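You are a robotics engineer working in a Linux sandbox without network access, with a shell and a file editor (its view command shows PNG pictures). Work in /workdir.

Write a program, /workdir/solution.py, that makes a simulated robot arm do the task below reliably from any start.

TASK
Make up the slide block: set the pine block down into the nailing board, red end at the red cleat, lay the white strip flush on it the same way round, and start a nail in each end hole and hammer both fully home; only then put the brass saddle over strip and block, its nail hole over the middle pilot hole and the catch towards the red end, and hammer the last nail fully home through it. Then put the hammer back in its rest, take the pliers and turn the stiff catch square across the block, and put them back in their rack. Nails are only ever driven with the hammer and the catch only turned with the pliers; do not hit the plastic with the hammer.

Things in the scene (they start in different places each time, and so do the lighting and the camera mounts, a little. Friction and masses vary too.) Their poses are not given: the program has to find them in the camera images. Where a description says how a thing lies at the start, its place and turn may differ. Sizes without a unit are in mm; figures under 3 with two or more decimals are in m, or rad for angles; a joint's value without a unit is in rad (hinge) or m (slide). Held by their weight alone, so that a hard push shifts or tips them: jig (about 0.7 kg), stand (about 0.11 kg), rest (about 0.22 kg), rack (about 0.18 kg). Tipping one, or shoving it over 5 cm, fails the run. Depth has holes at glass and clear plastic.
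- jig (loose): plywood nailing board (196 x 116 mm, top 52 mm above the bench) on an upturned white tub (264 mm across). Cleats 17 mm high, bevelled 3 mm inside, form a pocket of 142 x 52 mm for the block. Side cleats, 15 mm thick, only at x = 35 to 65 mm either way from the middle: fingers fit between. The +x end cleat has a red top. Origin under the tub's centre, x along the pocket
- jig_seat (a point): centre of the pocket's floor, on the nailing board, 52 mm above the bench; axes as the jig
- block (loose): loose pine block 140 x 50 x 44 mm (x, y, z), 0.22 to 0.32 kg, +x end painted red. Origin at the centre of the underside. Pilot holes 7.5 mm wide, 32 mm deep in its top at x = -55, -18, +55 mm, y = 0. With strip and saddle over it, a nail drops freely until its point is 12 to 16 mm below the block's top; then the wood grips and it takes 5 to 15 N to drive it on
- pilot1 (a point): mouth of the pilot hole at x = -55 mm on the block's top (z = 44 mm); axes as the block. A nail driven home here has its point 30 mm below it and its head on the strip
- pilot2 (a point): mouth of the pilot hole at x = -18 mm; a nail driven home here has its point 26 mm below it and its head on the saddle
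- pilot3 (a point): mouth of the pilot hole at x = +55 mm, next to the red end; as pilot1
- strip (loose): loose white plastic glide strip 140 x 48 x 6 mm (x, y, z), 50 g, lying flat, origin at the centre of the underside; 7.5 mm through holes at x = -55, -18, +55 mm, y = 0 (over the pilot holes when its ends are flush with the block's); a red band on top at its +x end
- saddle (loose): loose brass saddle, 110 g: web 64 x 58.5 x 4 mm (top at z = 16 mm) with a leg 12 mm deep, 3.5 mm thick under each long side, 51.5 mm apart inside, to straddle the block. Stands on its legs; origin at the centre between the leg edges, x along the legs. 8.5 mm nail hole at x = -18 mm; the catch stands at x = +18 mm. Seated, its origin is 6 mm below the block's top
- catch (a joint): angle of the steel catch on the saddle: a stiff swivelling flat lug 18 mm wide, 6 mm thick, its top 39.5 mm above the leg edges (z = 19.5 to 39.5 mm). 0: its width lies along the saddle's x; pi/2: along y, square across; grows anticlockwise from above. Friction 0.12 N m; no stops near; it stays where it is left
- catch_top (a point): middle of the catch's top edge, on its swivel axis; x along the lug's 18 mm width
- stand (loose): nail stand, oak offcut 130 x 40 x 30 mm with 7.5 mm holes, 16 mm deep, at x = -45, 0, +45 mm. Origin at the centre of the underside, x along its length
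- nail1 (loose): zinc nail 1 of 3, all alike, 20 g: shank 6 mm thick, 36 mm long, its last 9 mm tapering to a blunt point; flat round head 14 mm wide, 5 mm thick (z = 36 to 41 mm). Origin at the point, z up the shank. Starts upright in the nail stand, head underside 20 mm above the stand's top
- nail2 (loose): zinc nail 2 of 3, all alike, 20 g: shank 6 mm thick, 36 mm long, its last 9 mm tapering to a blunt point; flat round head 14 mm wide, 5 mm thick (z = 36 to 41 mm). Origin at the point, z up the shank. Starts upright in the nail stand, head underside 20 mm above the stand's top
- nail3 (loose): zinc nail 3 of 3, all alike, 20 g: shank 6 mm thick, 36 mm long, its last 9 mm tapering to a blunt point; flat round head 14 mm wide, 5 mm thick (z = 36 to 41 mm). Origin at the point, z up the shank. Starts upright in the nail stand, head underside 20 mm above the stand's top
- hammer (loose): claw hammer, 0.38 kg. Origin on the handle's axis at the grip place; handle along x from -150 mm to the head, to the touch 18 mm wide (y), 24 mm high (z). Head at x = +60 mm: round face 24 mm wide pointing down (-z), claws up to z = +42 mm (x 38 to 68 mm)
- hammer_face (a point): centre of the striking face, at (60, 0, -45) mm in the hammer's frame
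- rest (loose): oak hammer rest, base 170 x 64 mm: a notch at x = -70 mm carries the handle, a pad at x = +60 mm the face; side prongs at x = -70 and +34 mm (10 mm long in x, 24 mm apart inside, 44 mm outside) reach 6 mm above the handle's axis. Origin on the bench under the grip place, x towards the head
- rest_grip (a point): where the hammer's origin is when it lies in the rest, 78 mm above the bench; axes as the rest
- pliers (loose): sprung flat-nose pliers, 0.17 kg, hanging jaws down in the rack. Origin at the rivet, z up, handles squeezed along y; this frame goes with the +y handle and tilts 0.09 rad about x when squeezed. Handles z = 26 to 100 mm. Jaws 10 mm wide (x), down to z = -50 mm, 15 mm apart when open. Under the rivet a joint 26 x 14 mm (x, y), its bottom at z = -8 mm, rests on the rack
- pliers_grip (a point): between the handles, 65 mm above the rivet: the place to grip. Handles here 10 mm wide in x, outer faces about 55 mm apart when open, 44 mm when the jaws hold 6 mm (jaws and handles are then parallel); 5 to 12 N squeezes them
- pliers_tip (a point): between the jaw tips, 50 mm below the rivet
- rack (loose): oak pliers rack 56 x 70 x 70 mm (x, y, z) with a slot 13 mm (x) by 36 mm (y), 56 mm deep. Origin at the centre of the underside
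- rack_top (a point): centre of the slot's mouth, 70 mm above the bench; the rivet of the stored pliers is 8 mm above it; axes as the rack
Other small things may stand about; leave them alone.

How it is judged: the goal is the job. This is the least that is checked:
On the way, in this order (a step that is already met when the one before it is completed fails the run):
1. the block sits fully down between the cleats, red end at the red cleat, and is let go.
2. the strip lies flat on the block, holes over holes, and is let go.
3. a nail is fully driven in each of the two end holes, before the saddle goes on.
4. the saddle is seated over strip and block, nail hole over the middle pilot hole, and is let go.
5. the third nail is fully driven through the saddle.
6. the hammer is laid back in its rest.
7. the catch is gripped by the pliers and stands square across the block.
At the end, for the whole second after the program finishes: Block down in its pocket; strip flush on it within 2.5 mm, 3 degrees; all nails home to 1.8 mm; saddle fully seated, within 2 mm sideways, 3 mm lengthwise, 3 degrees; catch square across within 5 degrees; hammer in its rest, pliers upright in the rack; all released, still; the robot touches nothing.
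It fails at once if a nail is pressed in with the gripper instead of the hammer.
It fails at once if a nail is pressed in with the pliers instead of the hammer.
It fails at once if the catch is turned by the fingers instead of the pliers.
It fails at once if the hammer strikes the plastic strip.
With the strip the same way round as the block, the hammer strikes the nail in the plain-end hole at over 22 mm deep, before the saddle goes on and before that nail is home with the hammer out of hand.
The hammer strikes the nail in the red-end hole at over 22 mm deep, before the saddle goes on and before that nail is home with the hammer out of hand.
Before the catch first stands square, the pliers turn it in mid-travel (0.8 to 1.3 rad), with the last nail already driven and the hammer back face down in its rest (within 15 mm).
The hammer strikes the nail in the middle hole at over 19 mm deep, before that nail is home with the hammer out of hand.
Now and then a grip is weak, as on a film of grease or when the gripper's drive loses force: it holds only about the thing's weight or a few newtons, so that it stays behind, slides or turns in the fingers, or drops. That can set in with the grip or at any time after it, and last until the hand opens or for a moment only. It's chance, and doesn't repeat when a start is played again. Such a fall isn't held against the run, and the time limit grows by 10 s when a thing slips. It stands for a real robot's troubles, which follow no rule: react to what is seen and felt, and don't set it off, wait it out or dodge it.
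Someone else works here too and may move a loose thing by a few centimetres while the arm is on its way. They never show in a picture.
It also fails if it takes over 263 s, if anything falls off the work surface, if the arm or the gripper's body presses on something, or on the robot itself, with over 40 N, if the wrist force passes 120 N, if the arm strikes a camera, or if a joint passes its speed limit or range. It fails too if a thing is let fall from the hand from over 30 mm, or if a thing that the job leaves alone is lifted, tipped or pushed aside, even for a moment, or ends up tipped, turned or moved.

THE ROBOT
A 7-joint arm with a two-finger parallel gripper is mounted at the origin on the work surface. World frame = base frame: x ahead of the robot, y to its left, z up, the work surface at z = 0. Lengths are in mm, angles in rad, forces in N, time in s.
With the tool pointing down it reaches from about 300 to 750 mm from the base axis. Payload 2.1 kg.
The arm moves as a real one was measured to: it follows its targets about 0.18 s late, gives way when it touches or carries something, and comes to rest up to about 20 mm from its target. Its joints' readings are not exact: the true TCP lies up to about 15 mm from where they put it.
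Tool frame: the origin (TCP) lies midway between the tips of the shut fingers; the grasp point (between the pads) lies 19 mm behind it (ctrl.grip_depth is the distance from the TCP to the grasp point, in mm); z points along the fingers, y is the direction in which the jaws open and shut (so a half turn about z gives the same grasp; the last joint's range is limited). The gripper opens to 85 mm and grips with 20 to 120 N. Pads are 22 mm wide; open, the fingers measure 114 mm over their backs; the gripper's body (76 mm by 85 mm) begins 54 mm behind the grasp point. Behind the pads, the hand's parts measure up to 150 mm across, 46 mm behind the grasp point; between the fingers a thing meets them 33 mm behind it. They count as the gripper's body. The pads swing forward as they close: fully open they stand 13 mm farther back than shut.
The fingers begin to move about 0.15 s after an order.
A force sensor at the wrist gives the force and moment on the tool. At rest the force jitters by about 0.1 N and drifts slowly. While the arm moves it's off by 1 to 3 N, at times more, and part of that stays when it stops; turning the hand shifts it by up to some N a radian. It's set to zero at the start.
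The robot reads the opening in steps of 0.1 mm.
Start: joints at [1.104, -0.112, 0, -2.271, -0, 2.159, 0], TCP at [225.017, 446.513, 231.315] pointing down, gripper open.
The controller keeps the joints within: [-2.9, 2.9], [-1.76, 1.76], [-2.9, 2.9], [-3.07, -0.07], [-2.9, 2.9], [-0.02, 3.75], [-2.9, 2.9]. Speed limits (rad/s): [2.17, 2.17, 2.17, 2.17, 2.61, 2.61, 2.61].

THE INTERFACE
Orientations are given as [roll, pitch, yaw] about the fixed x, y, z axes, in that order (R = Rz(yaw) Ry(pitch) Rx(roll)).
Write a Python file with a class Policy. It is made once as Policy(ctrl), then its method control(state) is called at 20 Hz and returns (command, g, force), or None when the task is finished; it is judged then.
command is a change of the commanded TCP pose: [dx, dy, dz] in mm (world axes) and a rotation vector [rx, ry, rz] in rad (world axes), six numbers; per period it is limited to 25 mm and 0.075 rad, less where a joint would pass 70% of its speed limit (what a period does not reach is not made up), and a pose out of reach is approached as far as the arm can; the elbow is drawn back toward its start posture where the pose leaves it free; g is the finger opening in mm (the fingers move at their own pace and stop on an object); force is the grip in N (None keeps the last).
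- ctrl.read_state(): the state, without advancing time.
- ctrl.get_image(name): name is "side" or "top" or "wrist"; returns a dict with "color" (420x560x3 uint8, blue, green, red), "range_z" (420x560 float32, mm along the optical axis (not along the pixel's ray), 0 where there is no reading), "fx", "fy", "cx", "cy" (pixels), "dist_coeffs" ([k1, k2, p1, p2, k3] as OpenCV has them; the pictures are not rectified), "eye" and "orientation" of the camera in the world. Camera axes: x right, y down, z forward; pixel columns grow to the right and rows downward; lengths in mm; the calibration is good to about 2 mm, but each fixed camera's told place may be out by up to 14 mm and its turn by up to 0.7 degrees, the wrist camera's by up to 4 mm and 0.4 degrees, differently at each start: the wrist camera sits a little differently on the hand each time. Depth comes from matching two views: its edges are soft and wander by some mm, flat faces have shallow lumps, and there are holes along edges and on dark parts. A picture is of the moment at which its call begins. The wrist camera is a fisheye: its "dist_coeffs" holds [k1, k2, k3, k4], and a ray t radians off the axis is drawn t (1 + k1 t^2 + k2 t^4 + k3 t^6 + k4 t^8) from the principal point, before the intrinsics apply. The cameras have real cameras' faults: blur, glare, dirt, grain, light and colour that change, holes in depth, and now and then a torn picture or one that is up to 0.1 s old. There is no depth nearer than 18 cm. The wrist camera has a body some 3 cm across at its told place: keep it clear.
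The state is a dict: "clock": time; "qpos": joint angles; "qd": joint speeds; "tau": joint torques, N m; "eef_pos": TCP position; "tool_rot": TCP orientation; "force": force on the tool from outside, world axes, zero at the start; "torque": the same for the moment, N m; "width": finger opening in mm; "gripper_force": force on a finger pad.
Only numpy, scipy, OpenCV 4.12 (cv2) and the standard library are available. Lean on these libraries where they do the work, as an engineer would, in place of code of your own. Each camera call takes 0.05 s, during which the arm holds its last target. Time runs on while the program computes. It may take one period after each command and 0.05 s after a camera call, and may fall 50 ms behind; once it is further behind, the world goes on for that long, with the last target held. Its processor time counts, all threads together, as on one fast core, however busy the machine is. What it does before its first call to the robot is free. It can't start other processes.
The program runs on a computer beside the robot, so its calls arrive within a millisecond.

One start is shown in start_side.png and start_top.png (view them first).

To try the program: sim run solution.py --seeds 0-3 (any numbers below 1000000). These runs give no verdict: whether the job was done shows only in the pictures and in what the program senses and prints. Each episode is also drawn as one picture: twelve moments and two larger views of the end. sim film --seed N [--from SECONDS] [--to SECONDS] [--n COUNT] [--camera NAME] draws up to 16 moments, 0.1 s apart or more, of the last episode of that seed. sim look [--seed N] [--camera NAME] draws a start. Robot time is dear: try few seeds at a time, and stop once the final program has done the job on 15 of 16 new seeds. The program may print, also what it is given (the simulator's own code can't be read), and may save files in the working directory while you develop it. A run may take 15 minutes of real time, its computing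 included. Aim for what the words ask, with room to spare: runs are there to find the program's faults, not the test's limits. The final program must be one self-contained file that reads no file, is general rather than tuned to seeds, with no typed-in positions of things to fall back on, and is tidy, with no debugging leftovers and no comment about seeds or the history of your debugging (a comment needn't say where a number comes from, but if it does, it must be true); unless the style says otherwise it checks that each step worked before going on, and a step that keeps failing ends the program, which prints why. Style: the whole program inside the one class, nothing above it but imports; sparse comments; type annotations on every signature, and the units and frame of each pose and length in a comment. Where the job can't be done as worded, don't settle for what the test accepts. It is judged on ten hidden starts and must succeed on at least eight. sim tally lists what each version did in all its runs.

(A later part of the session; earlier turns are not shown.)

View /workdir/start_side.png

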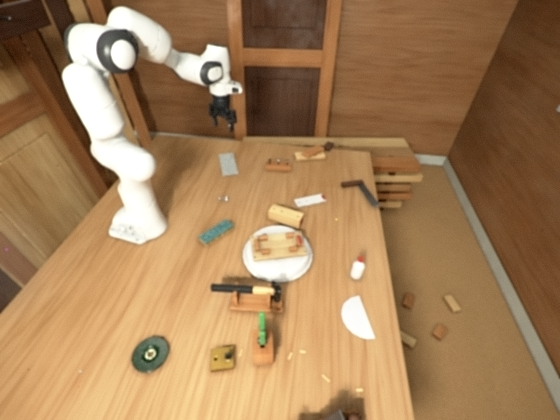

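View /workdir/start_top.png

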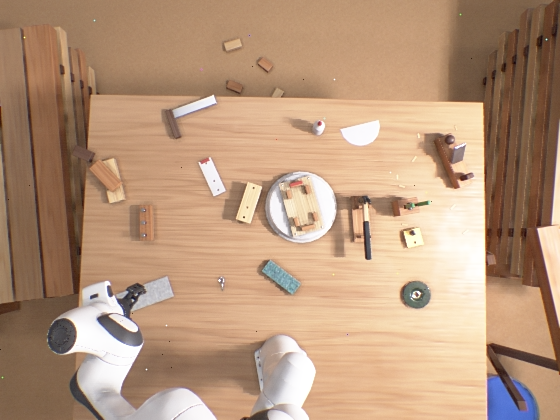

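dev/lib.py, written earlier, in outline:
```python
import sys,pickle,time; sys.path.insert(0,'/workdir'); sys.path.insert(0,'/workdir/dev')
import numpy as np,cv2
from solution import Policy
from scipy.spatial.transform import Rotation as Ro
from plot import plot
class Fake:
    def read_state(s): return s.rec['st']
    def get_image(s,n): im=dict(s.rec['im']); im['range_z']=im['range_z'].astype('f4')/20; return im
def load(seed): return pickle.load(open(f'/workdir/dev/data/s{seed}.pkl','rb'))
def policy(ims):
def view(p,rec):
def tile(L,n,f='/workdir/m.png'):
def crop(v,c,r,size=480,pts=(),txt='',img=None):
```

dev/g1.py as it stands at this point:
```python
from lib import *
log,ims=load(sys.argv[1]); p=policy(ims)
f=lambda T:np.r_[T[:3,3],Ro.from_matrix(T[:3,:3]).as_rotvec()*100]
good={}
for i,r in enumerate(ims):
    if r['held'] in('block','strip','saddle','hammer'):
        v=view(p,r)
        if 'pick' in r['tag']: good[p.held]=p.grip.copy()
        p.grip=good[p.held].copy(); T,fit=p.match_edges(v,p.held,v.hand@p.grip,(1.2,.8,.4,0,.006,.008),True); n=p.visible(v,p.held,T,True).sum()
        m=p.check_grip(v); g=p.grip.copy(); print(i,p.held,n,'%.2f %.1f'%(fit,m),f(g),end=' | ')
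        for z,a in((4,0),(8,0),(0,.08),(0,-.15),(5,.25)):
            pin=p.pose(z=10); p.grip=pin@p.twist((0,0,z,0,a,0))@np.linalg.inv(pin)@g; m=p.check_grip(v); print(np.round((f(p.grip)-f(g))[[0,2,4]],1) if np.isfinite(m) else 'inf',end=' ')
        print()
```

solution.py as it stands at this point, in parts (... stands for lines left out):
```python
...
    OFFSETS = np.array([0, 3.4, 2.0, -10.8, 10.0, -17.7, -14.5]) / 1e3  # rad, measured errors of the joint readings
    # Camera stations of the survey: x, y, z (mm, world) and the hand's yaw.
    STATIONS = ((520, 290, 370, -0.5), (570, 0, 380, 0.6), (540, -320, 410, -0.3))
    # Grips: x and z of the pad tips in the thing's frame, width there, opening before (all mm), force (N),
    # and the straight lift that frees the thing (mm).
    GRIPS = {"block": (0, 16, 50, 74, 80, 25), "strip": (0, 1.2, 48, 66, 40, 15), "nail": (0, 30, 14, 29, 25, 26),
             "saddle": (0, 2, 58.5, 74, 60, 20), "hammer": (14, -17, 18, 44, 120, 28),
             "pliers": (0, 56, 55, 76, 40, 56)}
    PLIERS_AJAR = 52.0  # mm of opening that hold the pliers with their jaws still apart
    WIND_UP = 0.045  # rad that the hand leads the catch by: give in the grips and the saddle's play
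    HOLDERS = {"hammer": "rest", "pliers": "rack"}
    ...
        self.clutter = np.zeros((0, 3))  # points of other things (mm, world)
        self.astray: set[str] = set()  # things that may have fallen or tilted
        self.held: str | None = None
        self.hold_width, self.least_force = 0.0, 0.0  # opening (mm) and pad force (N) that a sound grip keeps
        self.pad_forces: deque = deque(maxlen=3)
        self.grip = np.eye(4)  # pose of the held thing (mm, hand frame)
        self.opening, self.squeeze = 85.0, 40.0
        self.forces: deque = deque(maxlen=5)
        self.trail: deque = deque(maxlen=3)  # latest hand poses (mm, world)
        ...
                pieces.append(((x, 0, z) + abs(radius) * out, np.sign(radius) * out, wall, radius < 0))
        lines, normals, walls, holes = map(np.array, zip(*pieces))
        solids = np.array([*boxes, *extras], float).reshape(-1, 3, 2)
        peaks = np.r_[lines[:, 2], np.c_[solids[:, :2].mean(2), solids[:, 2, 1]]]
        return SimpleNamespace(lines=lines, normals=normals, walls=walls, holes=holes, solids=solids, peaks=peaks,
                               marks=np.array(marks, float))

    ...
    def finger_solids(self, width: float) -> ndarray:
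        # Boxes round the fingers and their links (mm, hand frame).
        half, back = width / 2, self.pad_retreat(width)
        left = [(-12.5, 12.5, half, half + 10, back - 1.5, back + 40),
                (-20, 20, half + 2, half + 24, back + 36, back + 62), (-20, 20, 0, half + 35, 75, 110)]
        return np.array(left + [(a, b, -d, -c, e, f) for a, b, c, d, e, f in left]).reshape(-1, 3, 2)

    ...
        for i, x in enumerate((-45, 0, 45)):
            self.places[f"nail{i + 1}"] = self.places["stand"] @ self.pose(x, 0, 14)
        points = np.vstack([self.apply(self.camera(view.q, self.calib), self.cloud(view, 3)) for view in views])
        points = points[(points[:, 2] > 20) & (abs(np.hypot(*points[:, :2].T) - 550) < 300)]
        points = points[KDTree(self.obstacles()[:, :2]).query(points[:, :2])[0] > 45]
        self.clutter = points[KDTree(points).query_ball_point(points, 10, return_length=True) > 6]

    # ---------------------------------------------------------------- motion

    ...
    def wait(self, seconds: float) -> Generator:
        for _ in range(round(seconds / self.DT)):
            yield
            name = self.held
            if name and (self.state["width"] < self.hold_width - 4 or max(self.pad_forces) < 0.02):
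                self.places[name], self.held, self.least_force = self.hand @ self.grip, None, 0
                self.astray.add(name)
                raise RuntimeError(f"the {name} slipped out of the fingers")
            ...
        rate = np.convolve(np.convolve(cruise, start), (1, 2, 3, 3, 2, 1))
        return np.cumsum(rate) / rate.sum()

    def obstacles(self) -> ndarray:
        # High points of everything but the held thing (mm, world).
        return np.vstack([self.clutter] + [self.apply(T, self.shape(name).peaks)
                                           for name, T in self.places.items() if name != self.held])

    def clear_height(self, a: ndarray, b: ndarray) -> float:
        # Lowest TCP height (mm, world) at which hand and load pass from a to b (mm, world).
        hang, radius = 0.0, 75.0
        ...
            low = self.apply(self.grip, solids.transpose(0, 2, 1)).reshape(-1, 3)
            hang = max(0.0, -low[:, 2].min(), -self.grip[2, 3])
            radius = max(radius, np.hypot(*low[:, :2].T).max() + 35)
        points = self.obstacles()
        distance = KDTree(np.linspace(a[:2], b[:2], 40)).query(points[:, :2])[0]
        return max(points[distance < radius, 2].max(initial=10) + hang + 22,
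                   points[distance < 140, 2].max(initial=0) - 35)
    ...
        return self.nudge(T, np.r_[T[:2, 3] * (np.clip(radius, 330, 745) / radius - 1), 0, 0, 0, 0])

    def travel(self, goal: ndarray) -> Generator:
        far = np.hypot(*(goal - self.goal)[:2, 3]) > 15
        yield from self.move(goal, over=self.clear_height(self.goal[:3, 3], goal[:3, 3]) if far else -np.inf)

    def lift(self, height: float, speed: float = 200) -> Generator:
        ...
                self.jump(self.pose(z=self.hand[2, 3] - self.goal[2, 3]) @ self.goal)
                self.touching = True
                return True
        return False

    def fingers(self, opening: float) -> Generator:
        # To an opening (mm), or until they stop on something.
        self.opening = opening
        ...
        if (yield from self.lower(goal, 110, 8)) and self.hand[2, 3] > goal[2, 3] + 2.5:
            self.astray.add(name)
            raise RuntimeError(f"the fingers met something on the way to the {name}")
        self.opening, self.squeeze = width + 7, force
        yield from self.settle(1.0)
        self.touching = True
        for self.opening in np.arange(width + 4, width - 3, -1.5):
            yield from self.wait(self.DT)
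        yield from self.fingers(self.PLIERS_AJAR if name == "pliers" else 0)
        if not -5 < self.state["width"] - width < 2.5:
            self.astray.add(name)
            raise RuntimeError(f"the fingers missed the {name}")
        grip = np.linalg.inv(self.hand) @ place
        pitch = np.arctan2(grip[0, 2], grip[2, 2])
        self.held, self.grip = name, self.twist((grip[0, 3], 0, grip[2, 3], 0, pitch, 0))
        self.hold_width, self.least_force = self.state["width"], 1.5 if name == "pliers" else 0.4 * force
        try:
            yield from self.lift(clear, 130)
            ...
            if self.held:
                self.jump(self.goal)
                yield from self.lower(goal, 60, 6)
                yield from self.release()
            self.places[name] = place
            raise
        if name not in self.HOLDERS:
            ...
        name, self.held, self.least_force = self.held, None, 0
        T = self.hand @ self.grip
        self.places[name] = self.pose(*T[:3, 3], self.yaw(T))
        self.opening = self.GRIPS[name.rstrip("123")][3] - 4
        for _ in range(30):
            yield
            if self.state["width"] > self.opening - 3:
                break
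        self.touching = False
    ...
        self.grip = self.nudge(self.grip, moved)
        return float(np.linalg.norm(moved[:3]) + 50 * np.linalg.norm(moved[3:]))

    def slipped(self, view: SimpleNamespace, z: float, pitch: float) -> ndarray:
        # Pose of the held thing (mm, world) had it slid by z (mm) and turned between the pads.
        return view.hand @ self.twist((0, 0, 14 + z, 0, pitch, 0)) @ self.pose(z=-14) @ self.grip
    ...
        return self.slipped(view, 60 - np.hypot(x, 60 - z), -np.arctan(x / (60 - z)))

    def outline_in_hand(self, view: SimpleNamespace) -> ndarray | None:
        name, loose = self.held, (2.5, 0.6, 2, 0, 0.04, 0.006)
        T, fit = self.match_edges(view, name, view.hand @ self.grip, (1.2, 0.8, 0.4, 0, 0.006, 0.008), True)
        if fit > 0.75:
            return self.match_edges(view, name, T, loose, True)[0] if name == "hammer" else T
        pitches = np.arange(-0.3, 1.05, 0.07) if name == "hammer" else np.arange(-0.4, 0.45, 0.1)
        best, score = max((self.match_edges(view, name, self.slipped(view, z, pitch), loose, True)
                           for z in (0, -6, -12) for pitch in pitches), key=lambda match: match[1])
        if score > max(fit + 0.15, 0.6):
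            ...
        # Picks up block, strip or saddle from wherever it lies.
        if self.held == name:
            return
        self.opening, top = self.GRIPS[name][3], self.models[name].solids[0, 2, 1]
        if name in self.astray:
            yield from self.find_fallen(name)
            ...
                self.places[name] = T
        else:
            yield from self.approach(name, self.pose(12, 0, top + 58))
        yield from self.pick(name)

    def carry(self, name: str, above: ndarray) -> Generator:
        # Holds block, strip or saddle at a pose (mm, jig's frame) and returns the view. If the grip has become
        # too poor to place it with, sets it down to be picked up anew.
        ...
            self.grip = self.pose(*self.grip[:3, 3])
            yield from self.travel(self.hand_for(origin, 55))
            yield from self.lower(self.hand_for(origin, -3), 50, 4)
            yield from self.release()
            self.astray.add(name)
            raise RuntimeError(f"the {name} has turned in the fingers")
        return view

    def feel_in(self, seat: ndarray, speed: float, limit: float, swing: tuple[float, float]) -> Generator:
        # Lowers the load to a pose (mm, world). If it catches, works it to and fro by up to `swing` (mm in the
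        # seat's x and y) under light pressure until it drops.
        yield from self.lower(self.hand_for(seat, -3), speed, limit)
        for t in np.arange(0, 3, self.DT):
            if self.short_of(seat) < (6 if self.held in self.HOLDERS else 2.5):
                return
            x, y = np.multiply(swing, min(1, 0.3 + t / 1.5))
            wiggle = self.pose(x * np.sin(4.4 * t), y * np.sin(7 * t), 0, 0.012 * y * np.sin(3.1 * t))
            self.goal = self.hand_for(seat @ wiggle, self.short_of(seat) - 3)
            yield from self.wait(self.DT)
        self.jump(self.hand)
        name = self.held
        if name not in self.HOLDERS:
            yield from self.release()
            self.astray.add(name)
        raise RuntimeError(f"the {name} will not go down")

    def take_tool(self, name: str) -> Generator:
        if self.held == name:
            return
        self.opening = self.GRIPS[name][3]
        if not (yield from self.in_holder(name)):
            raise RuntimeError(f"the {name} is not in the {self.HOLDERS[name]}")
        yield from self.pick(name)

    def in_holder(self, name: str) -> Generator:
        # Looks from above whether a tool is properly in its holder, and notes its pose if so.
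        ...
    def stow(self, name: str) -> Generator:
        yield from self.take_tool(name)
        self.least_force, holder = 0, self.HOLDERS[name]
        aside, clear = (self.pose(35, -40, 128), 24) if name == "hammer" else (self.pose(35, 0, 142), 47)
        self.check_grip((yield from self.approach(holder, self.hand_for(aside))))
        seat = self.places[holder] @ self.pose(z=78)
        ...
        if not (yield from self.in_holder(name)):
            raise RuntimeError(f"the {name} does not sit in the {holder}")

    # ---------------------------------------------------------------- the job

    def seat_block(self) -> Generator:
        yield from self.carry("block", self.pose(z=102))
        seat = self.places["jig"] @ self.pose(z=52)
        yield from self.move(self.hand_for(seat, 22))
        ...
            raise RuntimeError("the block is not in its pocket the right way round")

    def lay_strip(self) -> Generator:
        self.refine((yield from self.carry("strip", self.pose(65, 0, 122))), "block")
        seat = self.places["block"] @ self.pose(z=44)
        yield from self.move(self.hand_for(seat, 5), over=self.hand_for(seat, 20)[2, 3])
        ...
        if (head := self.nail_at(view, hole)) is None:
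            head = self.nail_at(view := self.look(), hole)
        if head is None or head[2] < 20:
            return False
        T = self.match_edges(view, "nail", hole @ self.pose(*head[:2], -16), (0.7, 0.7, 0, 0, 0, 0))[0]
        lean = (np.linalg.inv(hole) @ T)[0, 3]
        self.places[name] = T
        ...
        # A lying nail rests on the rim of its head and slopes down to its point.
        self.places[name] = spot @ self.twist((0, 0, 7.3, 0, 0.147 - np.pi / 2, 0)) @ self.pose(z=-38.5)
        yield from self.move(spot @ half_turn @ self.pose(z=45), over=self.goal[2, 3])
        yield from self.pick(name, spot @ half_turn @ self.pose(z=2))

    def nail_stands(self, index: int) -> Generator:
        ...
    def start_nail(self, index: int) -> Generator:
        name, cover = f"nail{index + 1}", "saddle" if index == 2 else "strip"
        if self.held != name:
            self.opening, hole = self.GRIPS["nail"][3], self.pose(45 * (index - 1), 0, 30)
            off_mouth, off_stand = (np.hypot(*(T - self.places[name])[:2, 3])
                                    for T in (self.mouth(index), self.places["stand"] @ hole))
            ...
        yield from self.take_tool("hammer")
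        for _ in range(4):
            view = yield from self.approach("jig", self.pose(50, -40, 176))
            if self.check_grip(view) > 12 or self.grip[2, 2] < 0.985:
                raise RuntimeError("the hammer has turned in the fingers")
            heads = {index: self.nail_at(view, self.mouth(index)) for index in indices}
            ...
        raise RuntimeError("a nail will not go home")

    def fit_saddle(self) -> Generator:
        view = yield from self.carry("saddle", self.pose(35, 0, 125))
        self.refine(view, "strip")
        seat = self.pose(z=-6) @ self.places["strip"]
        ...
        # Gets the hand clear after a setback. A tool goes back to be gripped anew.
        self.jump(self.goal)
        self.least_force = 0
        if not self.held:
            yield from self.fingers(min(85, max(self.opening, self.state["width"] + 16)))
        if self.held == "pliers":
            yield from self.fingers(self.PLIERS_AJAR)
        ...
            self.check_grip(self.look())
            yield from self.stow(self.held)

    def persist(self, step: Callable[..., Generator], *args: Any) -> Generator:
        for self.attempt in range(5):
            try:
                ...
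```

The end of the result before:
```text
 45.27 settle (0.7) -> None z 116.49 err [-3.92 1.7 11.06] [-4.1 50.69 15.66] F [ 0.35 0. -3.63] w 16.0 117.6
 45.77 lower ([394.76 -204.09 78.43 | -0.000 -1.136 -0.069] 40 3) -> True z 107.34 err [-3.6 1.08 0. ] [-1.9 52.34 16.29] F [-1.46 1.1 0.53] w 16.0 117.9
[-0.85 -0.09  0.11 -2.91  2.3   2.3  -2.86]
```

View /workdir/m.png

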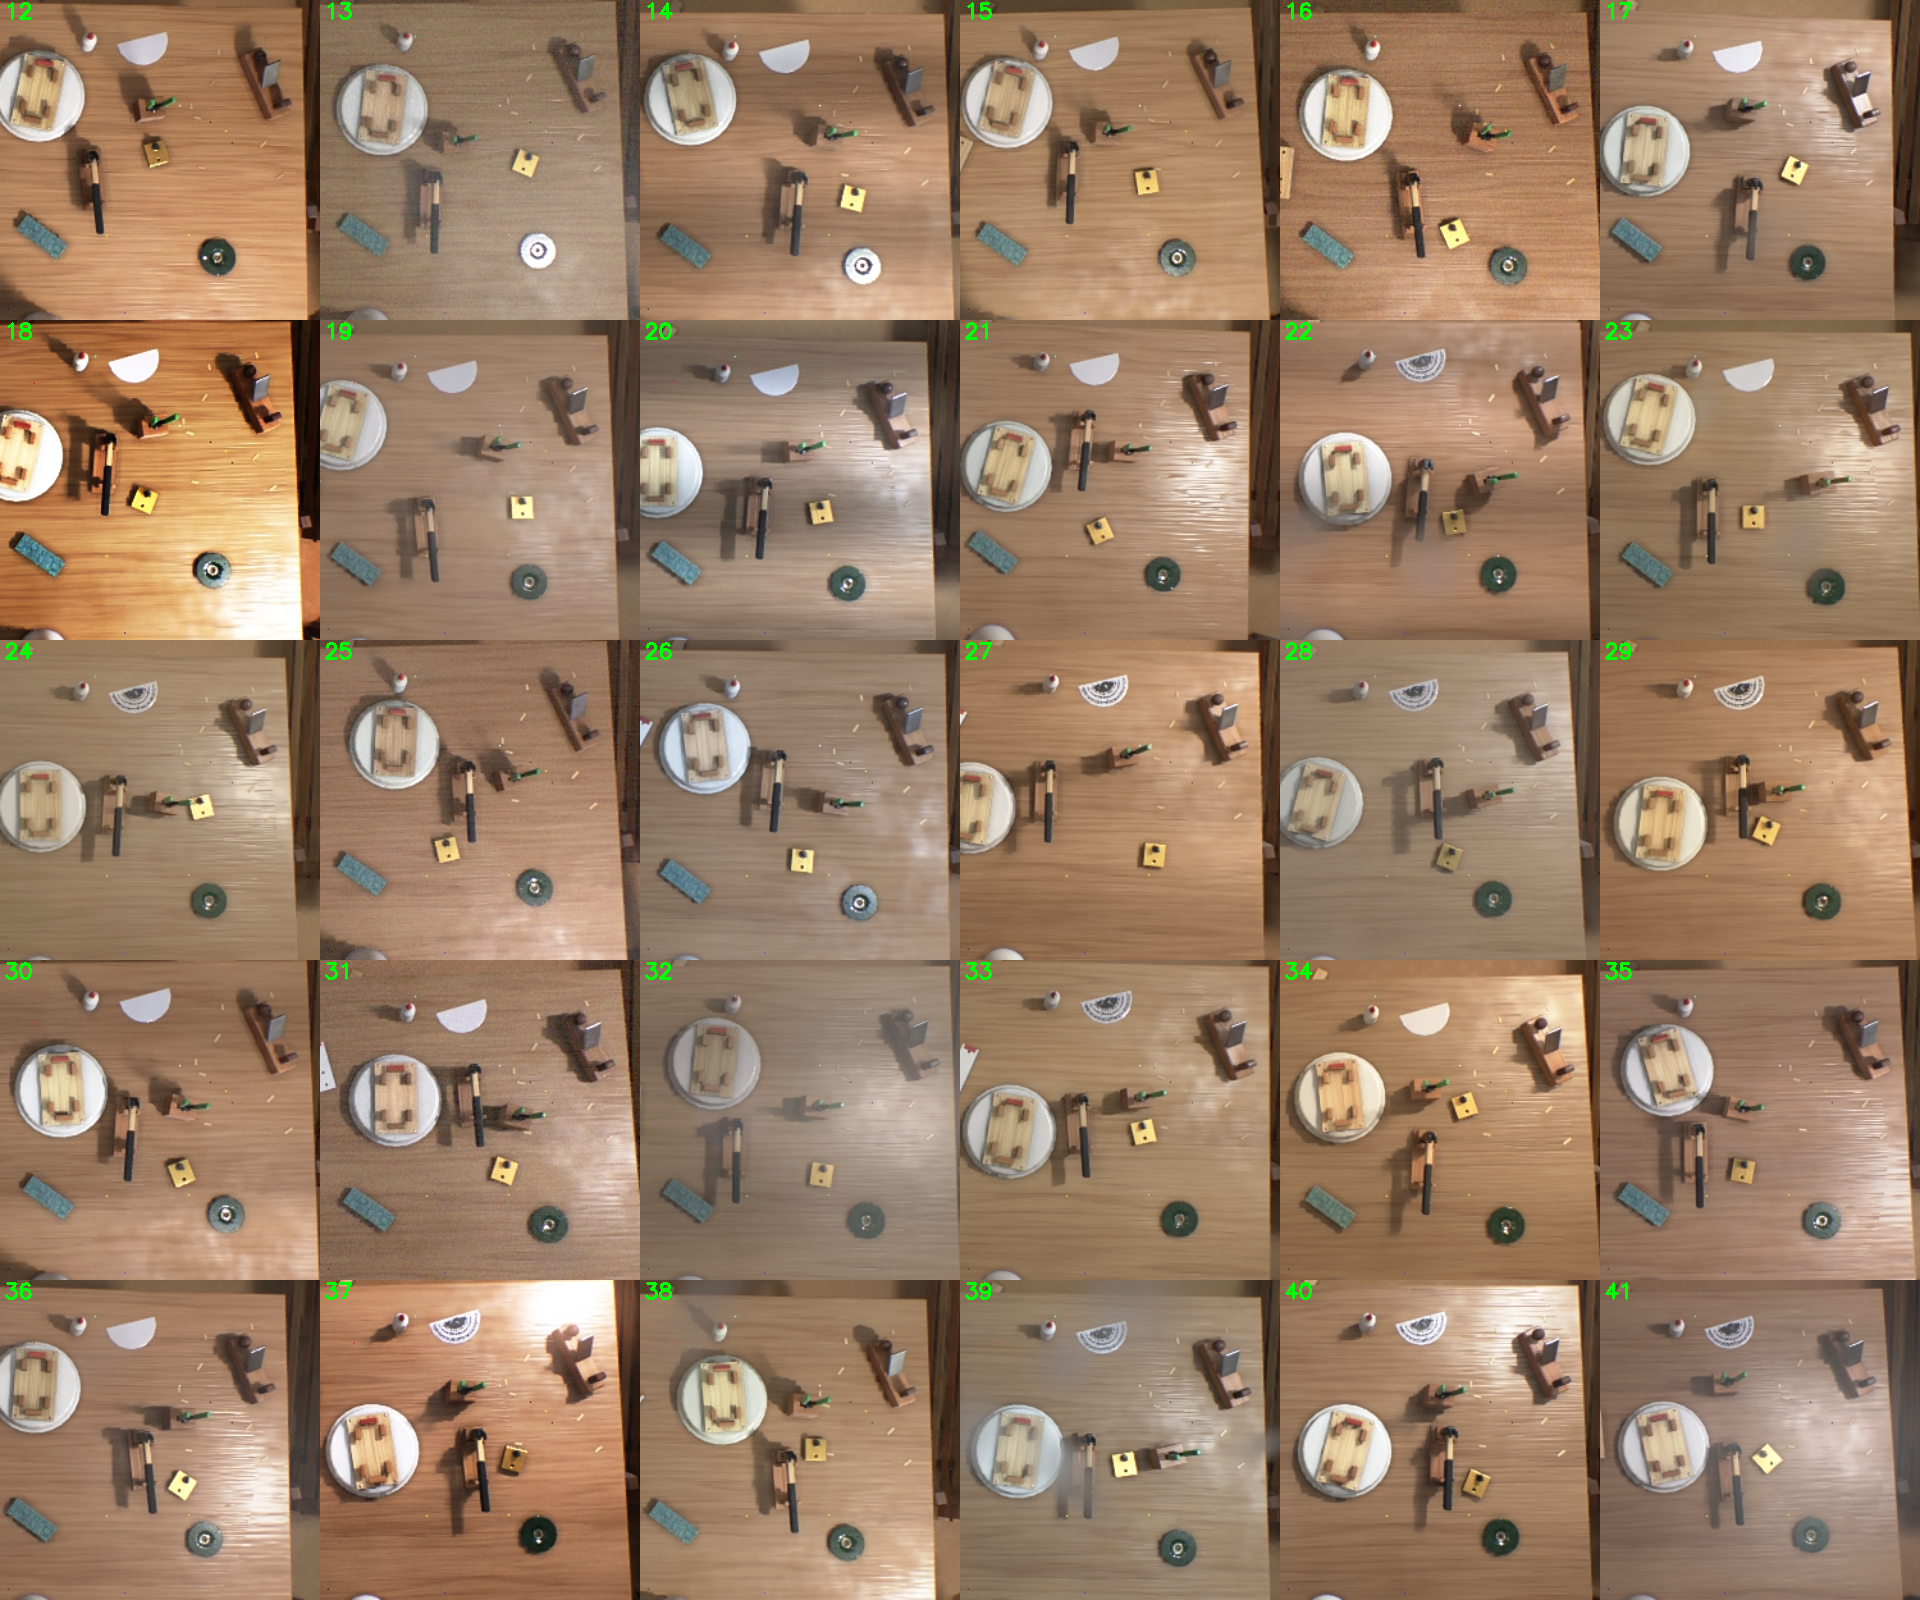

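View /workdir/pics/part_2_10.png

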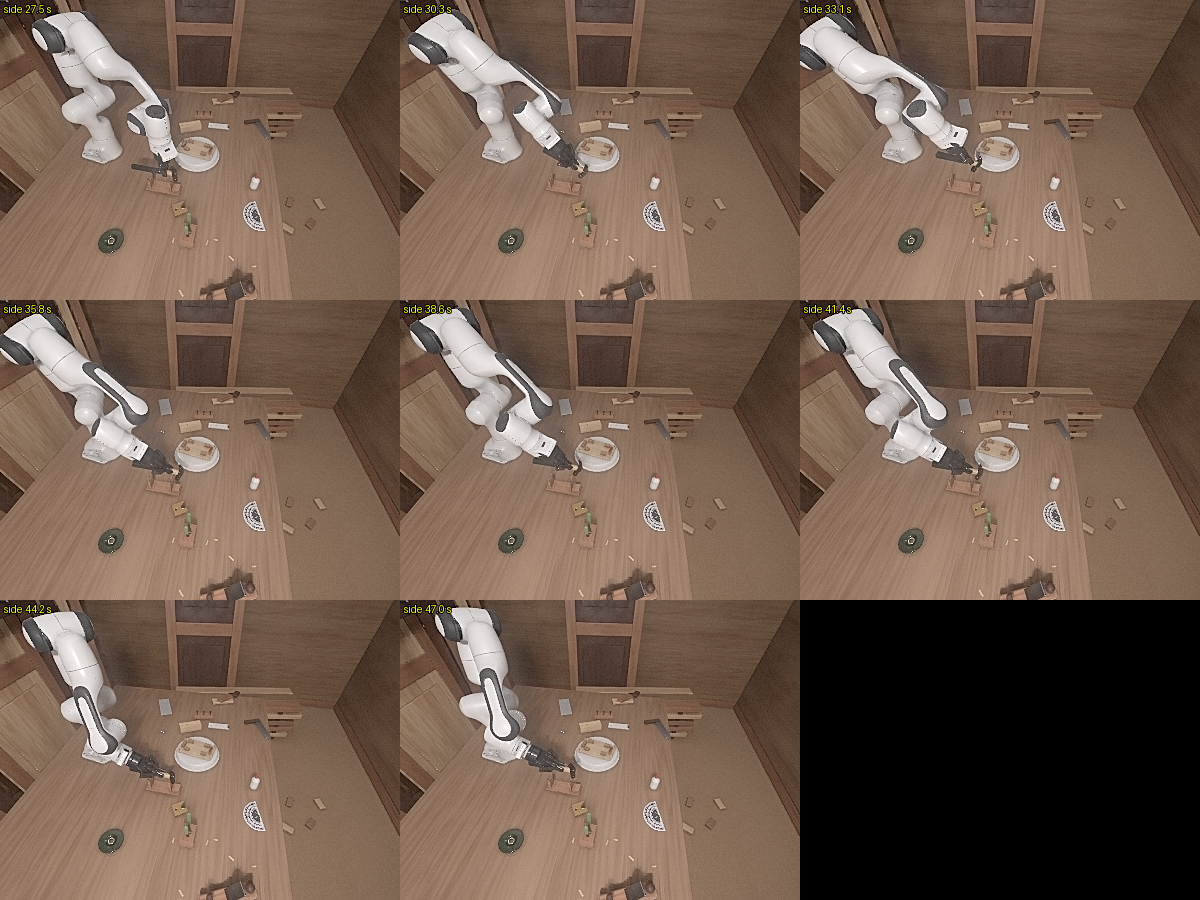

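```bash
cd /workdir && cp solution.py dev/sol_b.py && python3 - <<'E'
s=open('solution.py').read()
def rep(a,b):
    global s
    assert s.count(a)==1,(s.count(a),a); s=s.replace(a,b)
def between(a,b,new):
    global s
    i=s.index(a); j=s.index(b,i); s=s[:i]+new+s[j:]
between('''    # Grips: x and z''','''    PLIERS_AJAR''','''    # Boxes round the gripper's body, the wrist and the camera (mm, hand frame).
    BODY = np.reshape([-38, 38, -43, 43, 73, 175, -55, 55, -55, 55, 175, 300, -87, -38, 1, 35, 124, 175], (3, 3, 2))
    # Grips: x and z of the pad tips in the thing's frame, width there, extra opening (all mm), force (N),
    # and the straight lift that frees the thing (mm).
    GRIPS = {"block": (0, 16, 50, 13, 80, 25), "strip": (0, 1.2, 48, 12, 40, 15), "nail": (0, 30, 14, 14, 25, 26),
             "saddle": (0, 2, 58.5, 10, 60, 20), "hammer": (14, -17, 18, 12, 120, 28),
             "pliers": (0, 56, 55, 21, 40, 56)}
''')
rep('''        self.grip = np.eye(4)  # pose of the held thing (mm, hand frame)
''','''        self.grip, self.first_grip = np.eye(4), np.eye(4)  # held thing's pose, now and as picked (mm, hand frame)
        self.vacant: list[ndarray] = []  # where block and strip lay (mm, world)
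''')
rep('''        peaks = np.r_[lines[:, 2], np.c_[solids[:, :2].mean(2), solids[:, 2, 1]]]
''','''        peaks = np.array([(x, y, z[1]) for xs, ys, z in solids for x in np.linspace(*xs, int(np.ptp(xs) / 10) + 2)
                          for y in np.linspace(*ys, int(np.ptp(ys) / 10) + 2)])
''')
rep('''        left = [(-12.5, 12.5, half, half + 10, back - 1.5, back + 40),
                (-20, 20, half + 2, half + 24, back + 36, back + 62), (-20, 20, 0, half + 35, 75, 110)]''',
'''        left = [(-12.5, 12.5, half, half + 12, back - 1.5, back + 40),
                (-20, 20, half + 2, half + 22, back + 34, back + 62), (-20, 20, half + 10, half + 33, back + 44, 110),
                (-20, 20, 0, half + 33, 75, 110)]''')
between('''    def obstacles(''','''    def clear_height(''','''    def obstacles(self, *but: str) -> ndarray:
        # Points on top of everything except the held thing and those named (mm, world).
        around = np.linspace(0, 2 * np.pi, 80)
        tub = self.apply(self.places["jig"], np.c_[128 * np.cos(around), 128 * np.sin(around), np.full(80, 40)])
        return np.vstack([self.clutter, tub] + [self.apply(T, self.shape(name).peaks)
                                                for name, T in self.places.items() if name not in (self.held, *but)])

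    def room(self, hand: ndarray, opening: float, *but: str) -> float:
        # Least distance (mm) that hand and load keep from other things on the way straight down to a pose (mm, world).
        points = self.obstacles(*but)
        points = points[np.hypot(*(points - hand[:3, 3])[:, :2].T) < 240]
        points = (points - np.arange(0, 180, 8)[:, None, None] * (0, 0, 1)).reshape(-1, 3)
        points = points[points[:, 2] > -8]
        parts = [(hand, np.r_[self.finger_solids(opening), self.BODY])]
        if self.held:
            parts.append((hand @ self.grip, self.shape(self.held).solids))
        return float(min((abs(self.apply(np.linalg.inv(frame), points)[:, None] - boxes.mean(2))
                          - np.ptp(boxes, axis=2) / 2).max(2).min(initial=99) for frame, boxes in parts))

    @staticmethod
    def roomiest(options: Sequence, room: Callable[[Any], float], enough: float) -> Any:
        # The first option with enough room (mm), or else the one with the most.
        rooms = []
        for option in options:
            rooms.append(room(option))
            if rooms[-1] > enough:
                break
        return options[np.argmax(rooms)]

''')
rep('''        points = self.obstacles()
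        distance''','''        points = self.obstacles() if "jig" in self.places else np.zeros((0, 3))
        distance''')
rep('''        far = np.hypot(*(goal - self.goal)[:2, 3]) > 15
''','''        far = self.apart(goal, self.goal) > 15
''')
rep('''        points = points[(points[:, 2] > 20) & (abs(np.hypot(*points[:, :2].T) - 550) < 300)]
        points = points[KDTree(self.obstacles()[:, :2]).query(points[:, :2])[0] > 45]
        self.clutter = points[KDTree(points).query_ball_point(points, 10, return_length=True) > 6]
''','''        points = points[(points[:, 2] > 5) & (abs(np.hypot(*points[:, :2].T) - 550) < 300)]
        points = points[KDTree(self.obstacles()[:, :2]).query(points[:, :2])[0] > 45]
        points = points[KDTree(points).query_ball_point(points, 10, return_length=True) > 6]
        self.clutter = points[np.unique(points // 8, axis=0, return_index=True)[1]]
        self.vacant = [self.places["block"], self.places["strip"]]
''')
between('''    def pick(''','''        self.opening, self.squeeze = width + 7''','''    def choose_grip(self, name: str) -> tuple[ndarray, float]:
        # Pose of the pad tips (mm, thing's frame) that keeps the hand off the neighbours, and the width there (mm).
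        x, z, width, extra, _, _ = self.GRIPS[name]
        shifts = {"block": (0, 9, -9, 18, -18), "strip": (0, 15, -15, 30, -30), "saddle": (0, 9, -9, 18, -18),
                  "hammer": (0, -10, -20), "pliers": (0,)}[name]
        pitches = {"saddle": (0, 0.2, -0.2, 0.4, -0.4), "hammer": (0, -0.2)}.get(name, (0,))
        grips = [(self.twist((x + shift, 0, z + 11 * abs(pitch), 0, pitch, 0)), width)
                 for pitch in pitches for shift in shifts]
        if name == "saddle":
            # By the ends of the web, with the tips high enough to let the legs start down the block.
            grips[15:15] = [(self.pose(0, shift, 9, yaw), 64) for shift in (0, 8, -8, 15, -15) for yaw in (1.571, -1.571)]

        def room(grip: tuple[ndarray, float]) -> float:
            hand = self.places[name] @ grip[0] @ self.pose(z=-self.pad_retreat(grip[1]))
            return self.room(hand, grip[1] + extra, name, self.HOLDERS.get(name, name))

        tips, width = self.roomiest(grips, room, 4)
        self.opening = width + extra
        return tips, width

    def pick(self, name: str, tips: ndarray, width: float) -> Generator:
        # Comes down on a thing, takes hold of it with the pad tips at a pose (mm, thing's frame) where it has
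        # this width (mm), and lifts it clear.
        place, (force, clear) = self.places[name], self.GRIPS[name.rstrip("123")][4:]
        goal = place @ tips @ self.pose(z=-self.pad_retreat(width))
        if np.linalg.norm(self.gap(goal, self.goal)[3:]) > 0.12 or self.apart(goal, self.goal) > 55:
            yield from self.travel(self.pose(z=(self.goal - goal)[2, 3]) @ goal)
        if (yield from self.lower(goal, 110, 6)) and self.hand[2, 3] > goal[2, 3] + 2.5:
            self.astray.add(name)
            raise RuntimeError(f"the fingers met something on the way to the {name}")
''')
between('''        grip = np.linalg.inv(self.hand) @ place''','''        self.hold_width, self.least_force = self.state''','''        # The pads centre the thing and line it up; only the hand's errors along their faces remain.
        error = self.gap(np.linalg.inv(self.hand) @ goal, np.eye(4)) * (1, 0, 1, 0, 1, 0)
        self.held, self.grip = name, self.twist(error) @ np.linalg.inv(goal) @ place
        self.first_grip, self.free_width = self.grip.copy(), width + self.GRIPS[name.rstrip("123")][3] - 3
''')
rep('''        self.hold_width, self.least_force = 0.0, 0.0  # opening (mm) and pad force (N) that a sound grip keeps
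''','''        self.hold_width, self.least_force = 0.0, 0.0  # opening (mm) and pad force (N) that a sound grip keeps
        self.free_width = 85.0  # opening that lets the held thing go (mm)
''')
rep('''        self.opening = self.GRIPS[name.rstrip("123")][3] - 4
        for _ in range(30):
            yield
            if self.state["width"] > self.opening - 3:''','''        self.opening = self.free_width
        for _ in range(30):
            yield
            if self.state["width"] > self.opening - 1.5:''')
rep('''    def slipped(''','''    def swung(self) -> float:
        # How far the held thing has turned between the pads since it was picked up (rad).
        return abs(self.gap(self.grip, self.first_grip)[4])

    def slipped(''')
rep('''        name, loose = self.held, (2.5, 0.6, 2, 0, 0.04, 0.006)
        T, fit = self.match_edges(view, name, view.hand @ self.grip, (1.2, 0.8, 0.4, 0, 0.006, 0.008), True)
''','''        name, axes = self.held, [0, 1, 2, 3, 4, 5] if abs(self.grip[1, 1]) > 0.7 else [1, 0, 2, 4, 3, 5]
        tight, loose = np.array([(1.2, 0.8, 0.4, 0, 0.006, 0.008), (2.5, 0.6, 2, 0, 0.04, 0.006)])[:, axes]
        T, fit = self.match_edges(view, name, view.hand @ self.grip, tight, True)
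''')
rep('''        pitches = np.arange(-0.3, 1.05, 0.07) if name == "hammer" else np.arange(-0.4, 0.45, 0.1)
''','''        pitches = np.arange(-0.3, 0.7, 0.07) if name == "hammer" else np.arange(-0.4, 0.45, 0.1)
''')
between('''        self.opening, top = self.GRIPS[name][3]''','''    def carry(''','''        if fallen := name in self.astray:
            yield from self.find_fallen(name)
            self.astray.discard(name)
        tips, _ = self.choose_grip(name)
        rise = self.models[name].solids[0, 2, 1] + 200 - (tips @ self.mount)[2, 3]
        above = self.pose(0 if name == "saddle" else 12, 0, rise) @ tips
        if fallen:
            yield from self.travel(self.pose(z=rise) @ self.places[name] @ tips)
            yield from self.settle()
            T, fit = self.match_edges(self.look(), name, self.places[name], (1.5, 1.5, 0, 0, 0, 0.02))
            if fit > 0.6:
                self.places[name] = T
        else:
            yield from self.approach(name, above)
        yield from self.pick(name, *self.choose_grip(name))

''')
between('''    def carry(''','''    def feel_in(''','''    def carry(self, name: str, height: float, aside: float) -> Generator:
        # Holds block, strip or saddle at a height over the jig, some way aside from the camera (mm), and returns
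        # the view. If the grip has become too poor to place it with, sets it down to be picked up anew.
        yield from self.fetch(name)
        origin = self.places[name]
        shift = aside * np.array([np.cos(self.yaw(self.grip)), -np.sin(self.yaw(self.grip))])
        view = yield from self.approach("jig", self.hand_for(self.pose(*shift, height)))
        if np.isinf(self.check_grip(view)) or self.swung() > 0.3:
            self.grip = self.first_grip
            yield from self.travel(self.hand_for(origin, 55))
            yield from self.lower(self.hand_for(origin, -3), 50, 4)
            yield from self.release()
            self.astray.add(name)
            raise RuntimeError(f"the {name} has turned in the fingers")
        return view

''')
rep('''self.carry("block", self.pose(z=102))''','''self.carry("block", 102, 0)''')
rep('''self.carry("strip", self.pose(65, 0, 122))''','''self.carry("strip", 122, 65)''')
rep('''self.carry("saddle", self.pose(35, 0, 125))''','''self.carry("saddle", 125, 48)''')
rep('''        # seat's x and y) under light pressure until it drops.''','''        # seat's x and y) under light pressure. Returns whether it went down.''')
rep('''            if self.short_of(seat) < (6 if self.held in self.HOLDERS else 2.5):
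                return
''','''            if self.short_of(seat) < (6 if self.held in self.HOLDERS else 4.2):
                return True
''')
between('''        name = self.held
        if name not in self.HOLDERS:
            yield from self.release()''','''    def take_tool(''','''        return False

''')
rep('''        self.opening = self.GRIPS[name][3]
        if not (yield from self.in_holder(name)):
            raise RuntimeError(f"the {name} is not in the {self.HOLDERS[name]}")
        yield from self.pick(name)
''','''        self.opening = sum(self.GRIPS[name][2:4])
        if not (yield from self.in_holder(name)):
            raise RuntimeError(f"the {name} is not in the {self.HOLDERS[name]}")
        yield from self.pick(name, *self.choose_grip(name))
''')
between('''        aside, clear = (self.pose(35, -40''','''        yield from self.release()
        yield from self.lift(40)''','''        spots = [(35, -40, 128), (35, 55, 128), (35, -40, 245)] if name == "hammer" else [(35, 0, 142), (35, 0, 200)]
        aside = self.roomiest([self.hand_for(self.pose(*spot)) for spot in spots],
                              lambda T: self.room(self.places[holder] @ T, self.hold_width, holder), 14)
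        self.check_grip((yield from self.approach(holder, aside)))
        seat = self.places[holder] @ self.pose(z=78)
        clear, swing = (24, (1, 3)) if name == "hammer" else (47, (4, 1))
        yield from self.move(self.hand_for(seat, clear), over=aside[2, 3])
        yield from self.settle(0.7)
        if not (yield from self.feel_in(seat, 40, 3, swing)):
            raise RuntimeError(f"the {name} will not go down")
''')
rep('''    # ---------------------------------------------------------------- the job
''','''    def right_hammer(self) -> Generator:
        # Stands a hammer that has swung head down on a vacant patch of bench, on its face and the end of its
        # handle, between the loosened fingers, and grips it anew.
        standing = self.twist((40, 0, 42, 0, -0.166, 0))
        self.grip, self.least_force = self.first_grip, 0
        spots = [self.pose(*T[:2, 3], np.arctan2(T[1, 3], T[0, 3]) + yaw) @ standing
                 for yaw in (-1.4, 1.4, -0.8, 0.8) for T in self.vacant]
        end = self.hand_for(self.roomiest(spots, lambda T: self.room(self.hand_for(T), 30), 45))
        start = self.nudge(end @ self.twist((0, 0, 0, 0, -0.3, 0)), np.r_[45 * end[:2, 0], 0, 0, 0, 0])
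        yield from self.move(self.pose(z=85) @ start, 300, self.clear_height(self.goal[:3, 3], end[:3, 3]) + 30)
        self.squeeze = 20
        yield from self.lower(start, 60, 2.5)
        yield from self.move(end, 45)
        self.held = None
        yield from self.fingers(24)
        self.touching = False
        yield from self.settle(1.5)
        self.squeeze = self.GRIPS["hammer"][4]
        self.places["hammer"] = end @ self.first_grip
        yield from self.pick("hammer", np.linalg.inv(self.first_grip) @ self.pose(z=self.pad_retreat(18)), 18)

    # ---------------------------------------------------------------- the job
''')
rep("self.check_grip(view) > 12 or self.grip[2, 2] < 0.985","self.check_grip(view) > 12 or self.swung() > 0.17")
rep('''        yield from self.pick(name)
        self.grip[0, 3] -= lean''','''        x, z, width = self.GRIPS["nail"][:3]
        yield from self.pick(name, self.pose(x, 0, z), width)
        self.grip[0, 3] -= lean''')
rep("yield from self.pick(name, spot @ half_turn @ self.pose(z=2))","yield from self.pick(name, np.linalg.inv(self.places[name]) @ spot @ half_turn @ self.pose(z=2), 14)")
rep('''self.opening, hole = self.GRIPS["nail"][3], self''','''self.opening, hole = sum(self.GRIPS["nail"][2:4]), self''')
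between('''        if not self.held:
            yield from self.fingers(min(85''','''    def persist(''','''        if not self.held and self.opening < self.state["width"] + 1:
            yield from self.fingers(min(85, self.state["width"] + 8))
        if self.held == "pliers":
            yield from self.fingers(self.PLIERS_AJAR)
        yield from self.lift(25)
        if self.held in self.HOLDERS:
            lost = np.isinf(self.check_grip(self.look()))
            if self.held == "hammer" and (lost or self.swung() > 0.22):
                yield from self.right_hammer()
            else:
                yield from self.stow(self.held)

''')
open('solution.py','w').write(s)
E
cat > dev/o5.py <<'E'
from lib import *
f=lambda T:np.r_[T[:3,3],Ro.from_matrix(T[:3,:3]).as_rotvec()[1:]]
log,ims=load('6'); p=policy(ims); view(p,ims[6]); p.held=None; base=dict(p.places)
def show(tag):
    o=[]
    for n in('saddle','hammer'):
        t=time.process_time(); T,w=p.choose_grip(n); o.append('%s %s room %.0f (%.2fs)'%(n,f(T),p.room(p.places[n]@T@p.pose(z=-p.pad_retreat(w)),p.opening,n,p.HOLDERS.get(n,n)),time.process_time()-t))
    print(tag,*o)
show('seed6'); print('nominal',p.room(p.places['saddle']@p.pose(z=-2.7),74,'saddle'))
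rng=np.random.default_rng(0)
for tag,sx,sy,sa,rx,ry in(('29',-105,-68,-.35,-22,-77),('22',-80,-82,0,30,-135),('40',-65,-75,-.2,145,10),('37',0,-86,-.3,150,25),('39',30,-90,0,45,-172),('24',0,-195,.1,0,-112),('25',-140,25,.1,20,-90),('28',-160,-40,-.2,-30,-100),('38',70,-70,0,165,-45),('21',-180,-45,.4,-15,-80),('34',140,-90,.25,175,-5)):
    R=p.pose(480,-280); p.places=dict(base,rest=R,hammer=R@p.pose(z=78),saddle=R@p.pose(sx,sy,0,sa),rack=R@p.pose(rx,ry),pliers=R@p.pose(rx,ry,78),jig=p.pose(550,0)); show(tag)
E
python3 dev/o5.py; python3 dev/g1.py 8 | cut -c1-75
```

```text
seed6 saddle [-18.    0.    4.2  -0.2   0. ] room 6 (0.05s) hammer [ 14.   0. -17.   0.   0.] room 50 (0.00s)
nominal -13.084256228276672
29 saddle [0. 0. 2. 0. 0.] room -9 (0.07s) hammer [ 14.   0. -17.   0.   0.] room 3 (0.01s)
22 saddle [0.   0.   9.   0.   1.57] room 12 (0.03s) hammer [ 14.   0. -17.   0.   0.] room 50 (0.00s)
40 saddle [0.   0.   9.   0.   1.57] room 12 (0.03s) hammer [ 14.   0. -17.   0.   0.] room 44 (0.00s)
37 saddle [0.   0.   9.   0.   1.57] room 20 (0.03s) hammer [ 14.   0. -17.   0.   0.] room 44 (0.00s)
39 saddle [0.   8.   9.   0.   1.57] room 4 (0.04s) hammer [ 14.   0. -17.   0.   0.] room 44 (0.00s)
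24 saddle [ 0.   -8.    9.    0.    1.57] room 4 (0.04s) hammer [ 14.   0. -17.   0.   0.] room 33 (0.00s)
25 saddle [-18.    0.    6.4  -0.4   0. ] room -3 (0.07s) hammer [ 14.   0. -17.   0.   0.] room 11 (0.00s)
28 saddle [  0.   -15.     9.     0.     1.57] room 8 (0.05s) hammer [ 14.   0. -17.   0.   0.] room 21 (0.00s)
38 saddle [  0.   -15.     9.     0.     1.57] room -3 (0.07s) hammer [ 14.   0. -17.   0.   0.] room 44 (0.00s)
21 saddle [-9.  0.  2.  0.  0.] room 12 (0.01s) hammer [ 14.   0. -17.   0.   0.] room 4 (0.01s)
34 saddle [ 0.   0.   4.2 -0.2  0. ] room 7 (0.02s) hammer [ 14.   0. -17.   0.   0.] room 75 (0.00s)
7 block 34 0.97 0.8 [ -0.41  -0.34 -13.25  -0.     0.62   0.44] | [-0.   2.
8 block 34 0.88 0.4 [ -0.26  -0.26 -13.48   0.     0.36  -0.04] | [-0.2 -0.
13 strip 36 0.94 0.6 [-0.3  -0.49  1.26 -0.    0.3  -0.  ] | [-0.6  3.6 -0.
14 strip 36 1.00 0.9 [-0.61 -0.55  1.52 -0.    0.61 -0.28] | [-0.3  3.4 -0.
15 strip 36 1.00 0.8 [-0.6  -0.54  1.52 -0.    0.61 -0.26] | [-0.3  3.4 -0.
30 hammer 25 0.96 1.6 [-14.93   0.6   16.99   0.    -0.25   0.07] | [ 2.1  
31 hammer 26 0.96 1.9 [-14.63   0.41  17.58  -0.    -0.83  -0.  ] | [-0.7  
32 hammer 26 0.92 3.6 [-12.86   0.14  16.81  -0.03  -4.72  -0.69] | [-0.8  
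33 hammer 26 0.88 3.6 [-12.45   0.3   16.45  -0.03  -3.92  -0.66] | [-0.8  
36 saddle 21 0.81 0.7 [-0.79 -0.23  1.97  0.   -0.08  0.46] | [ 1.7  1.3 -9
37 saddle 21 0.95 0.8 [-0.8  -0.14  1.81 -0.   -0.04 -0.63] | [-1.6  4.2 -0
38 saddle 21 0.95 0.8 [-0.81 -0.14  1.8  -0.   -0.03 -0.61] | [-1.6  4.2 -0
47 hammer 24 0.92 2.4 [-15.39   0.68  16.16  -0.     1.85   0.48] | [-0.7  
48 hammer 25 0.92 3.5 [-15.86   0.65  17.85  -0.01   2.37   0.2 ] | [-0.4  
49 hammer 24 0.92 2.1 [-14.99   0.49  16.74  -0.    -1.46   0.22] | [-0.8  
50 hammer 24 0.96 2.0 [-15.37   0.63  16.26   0.    -0.66   0.22] | [ 1.7
```

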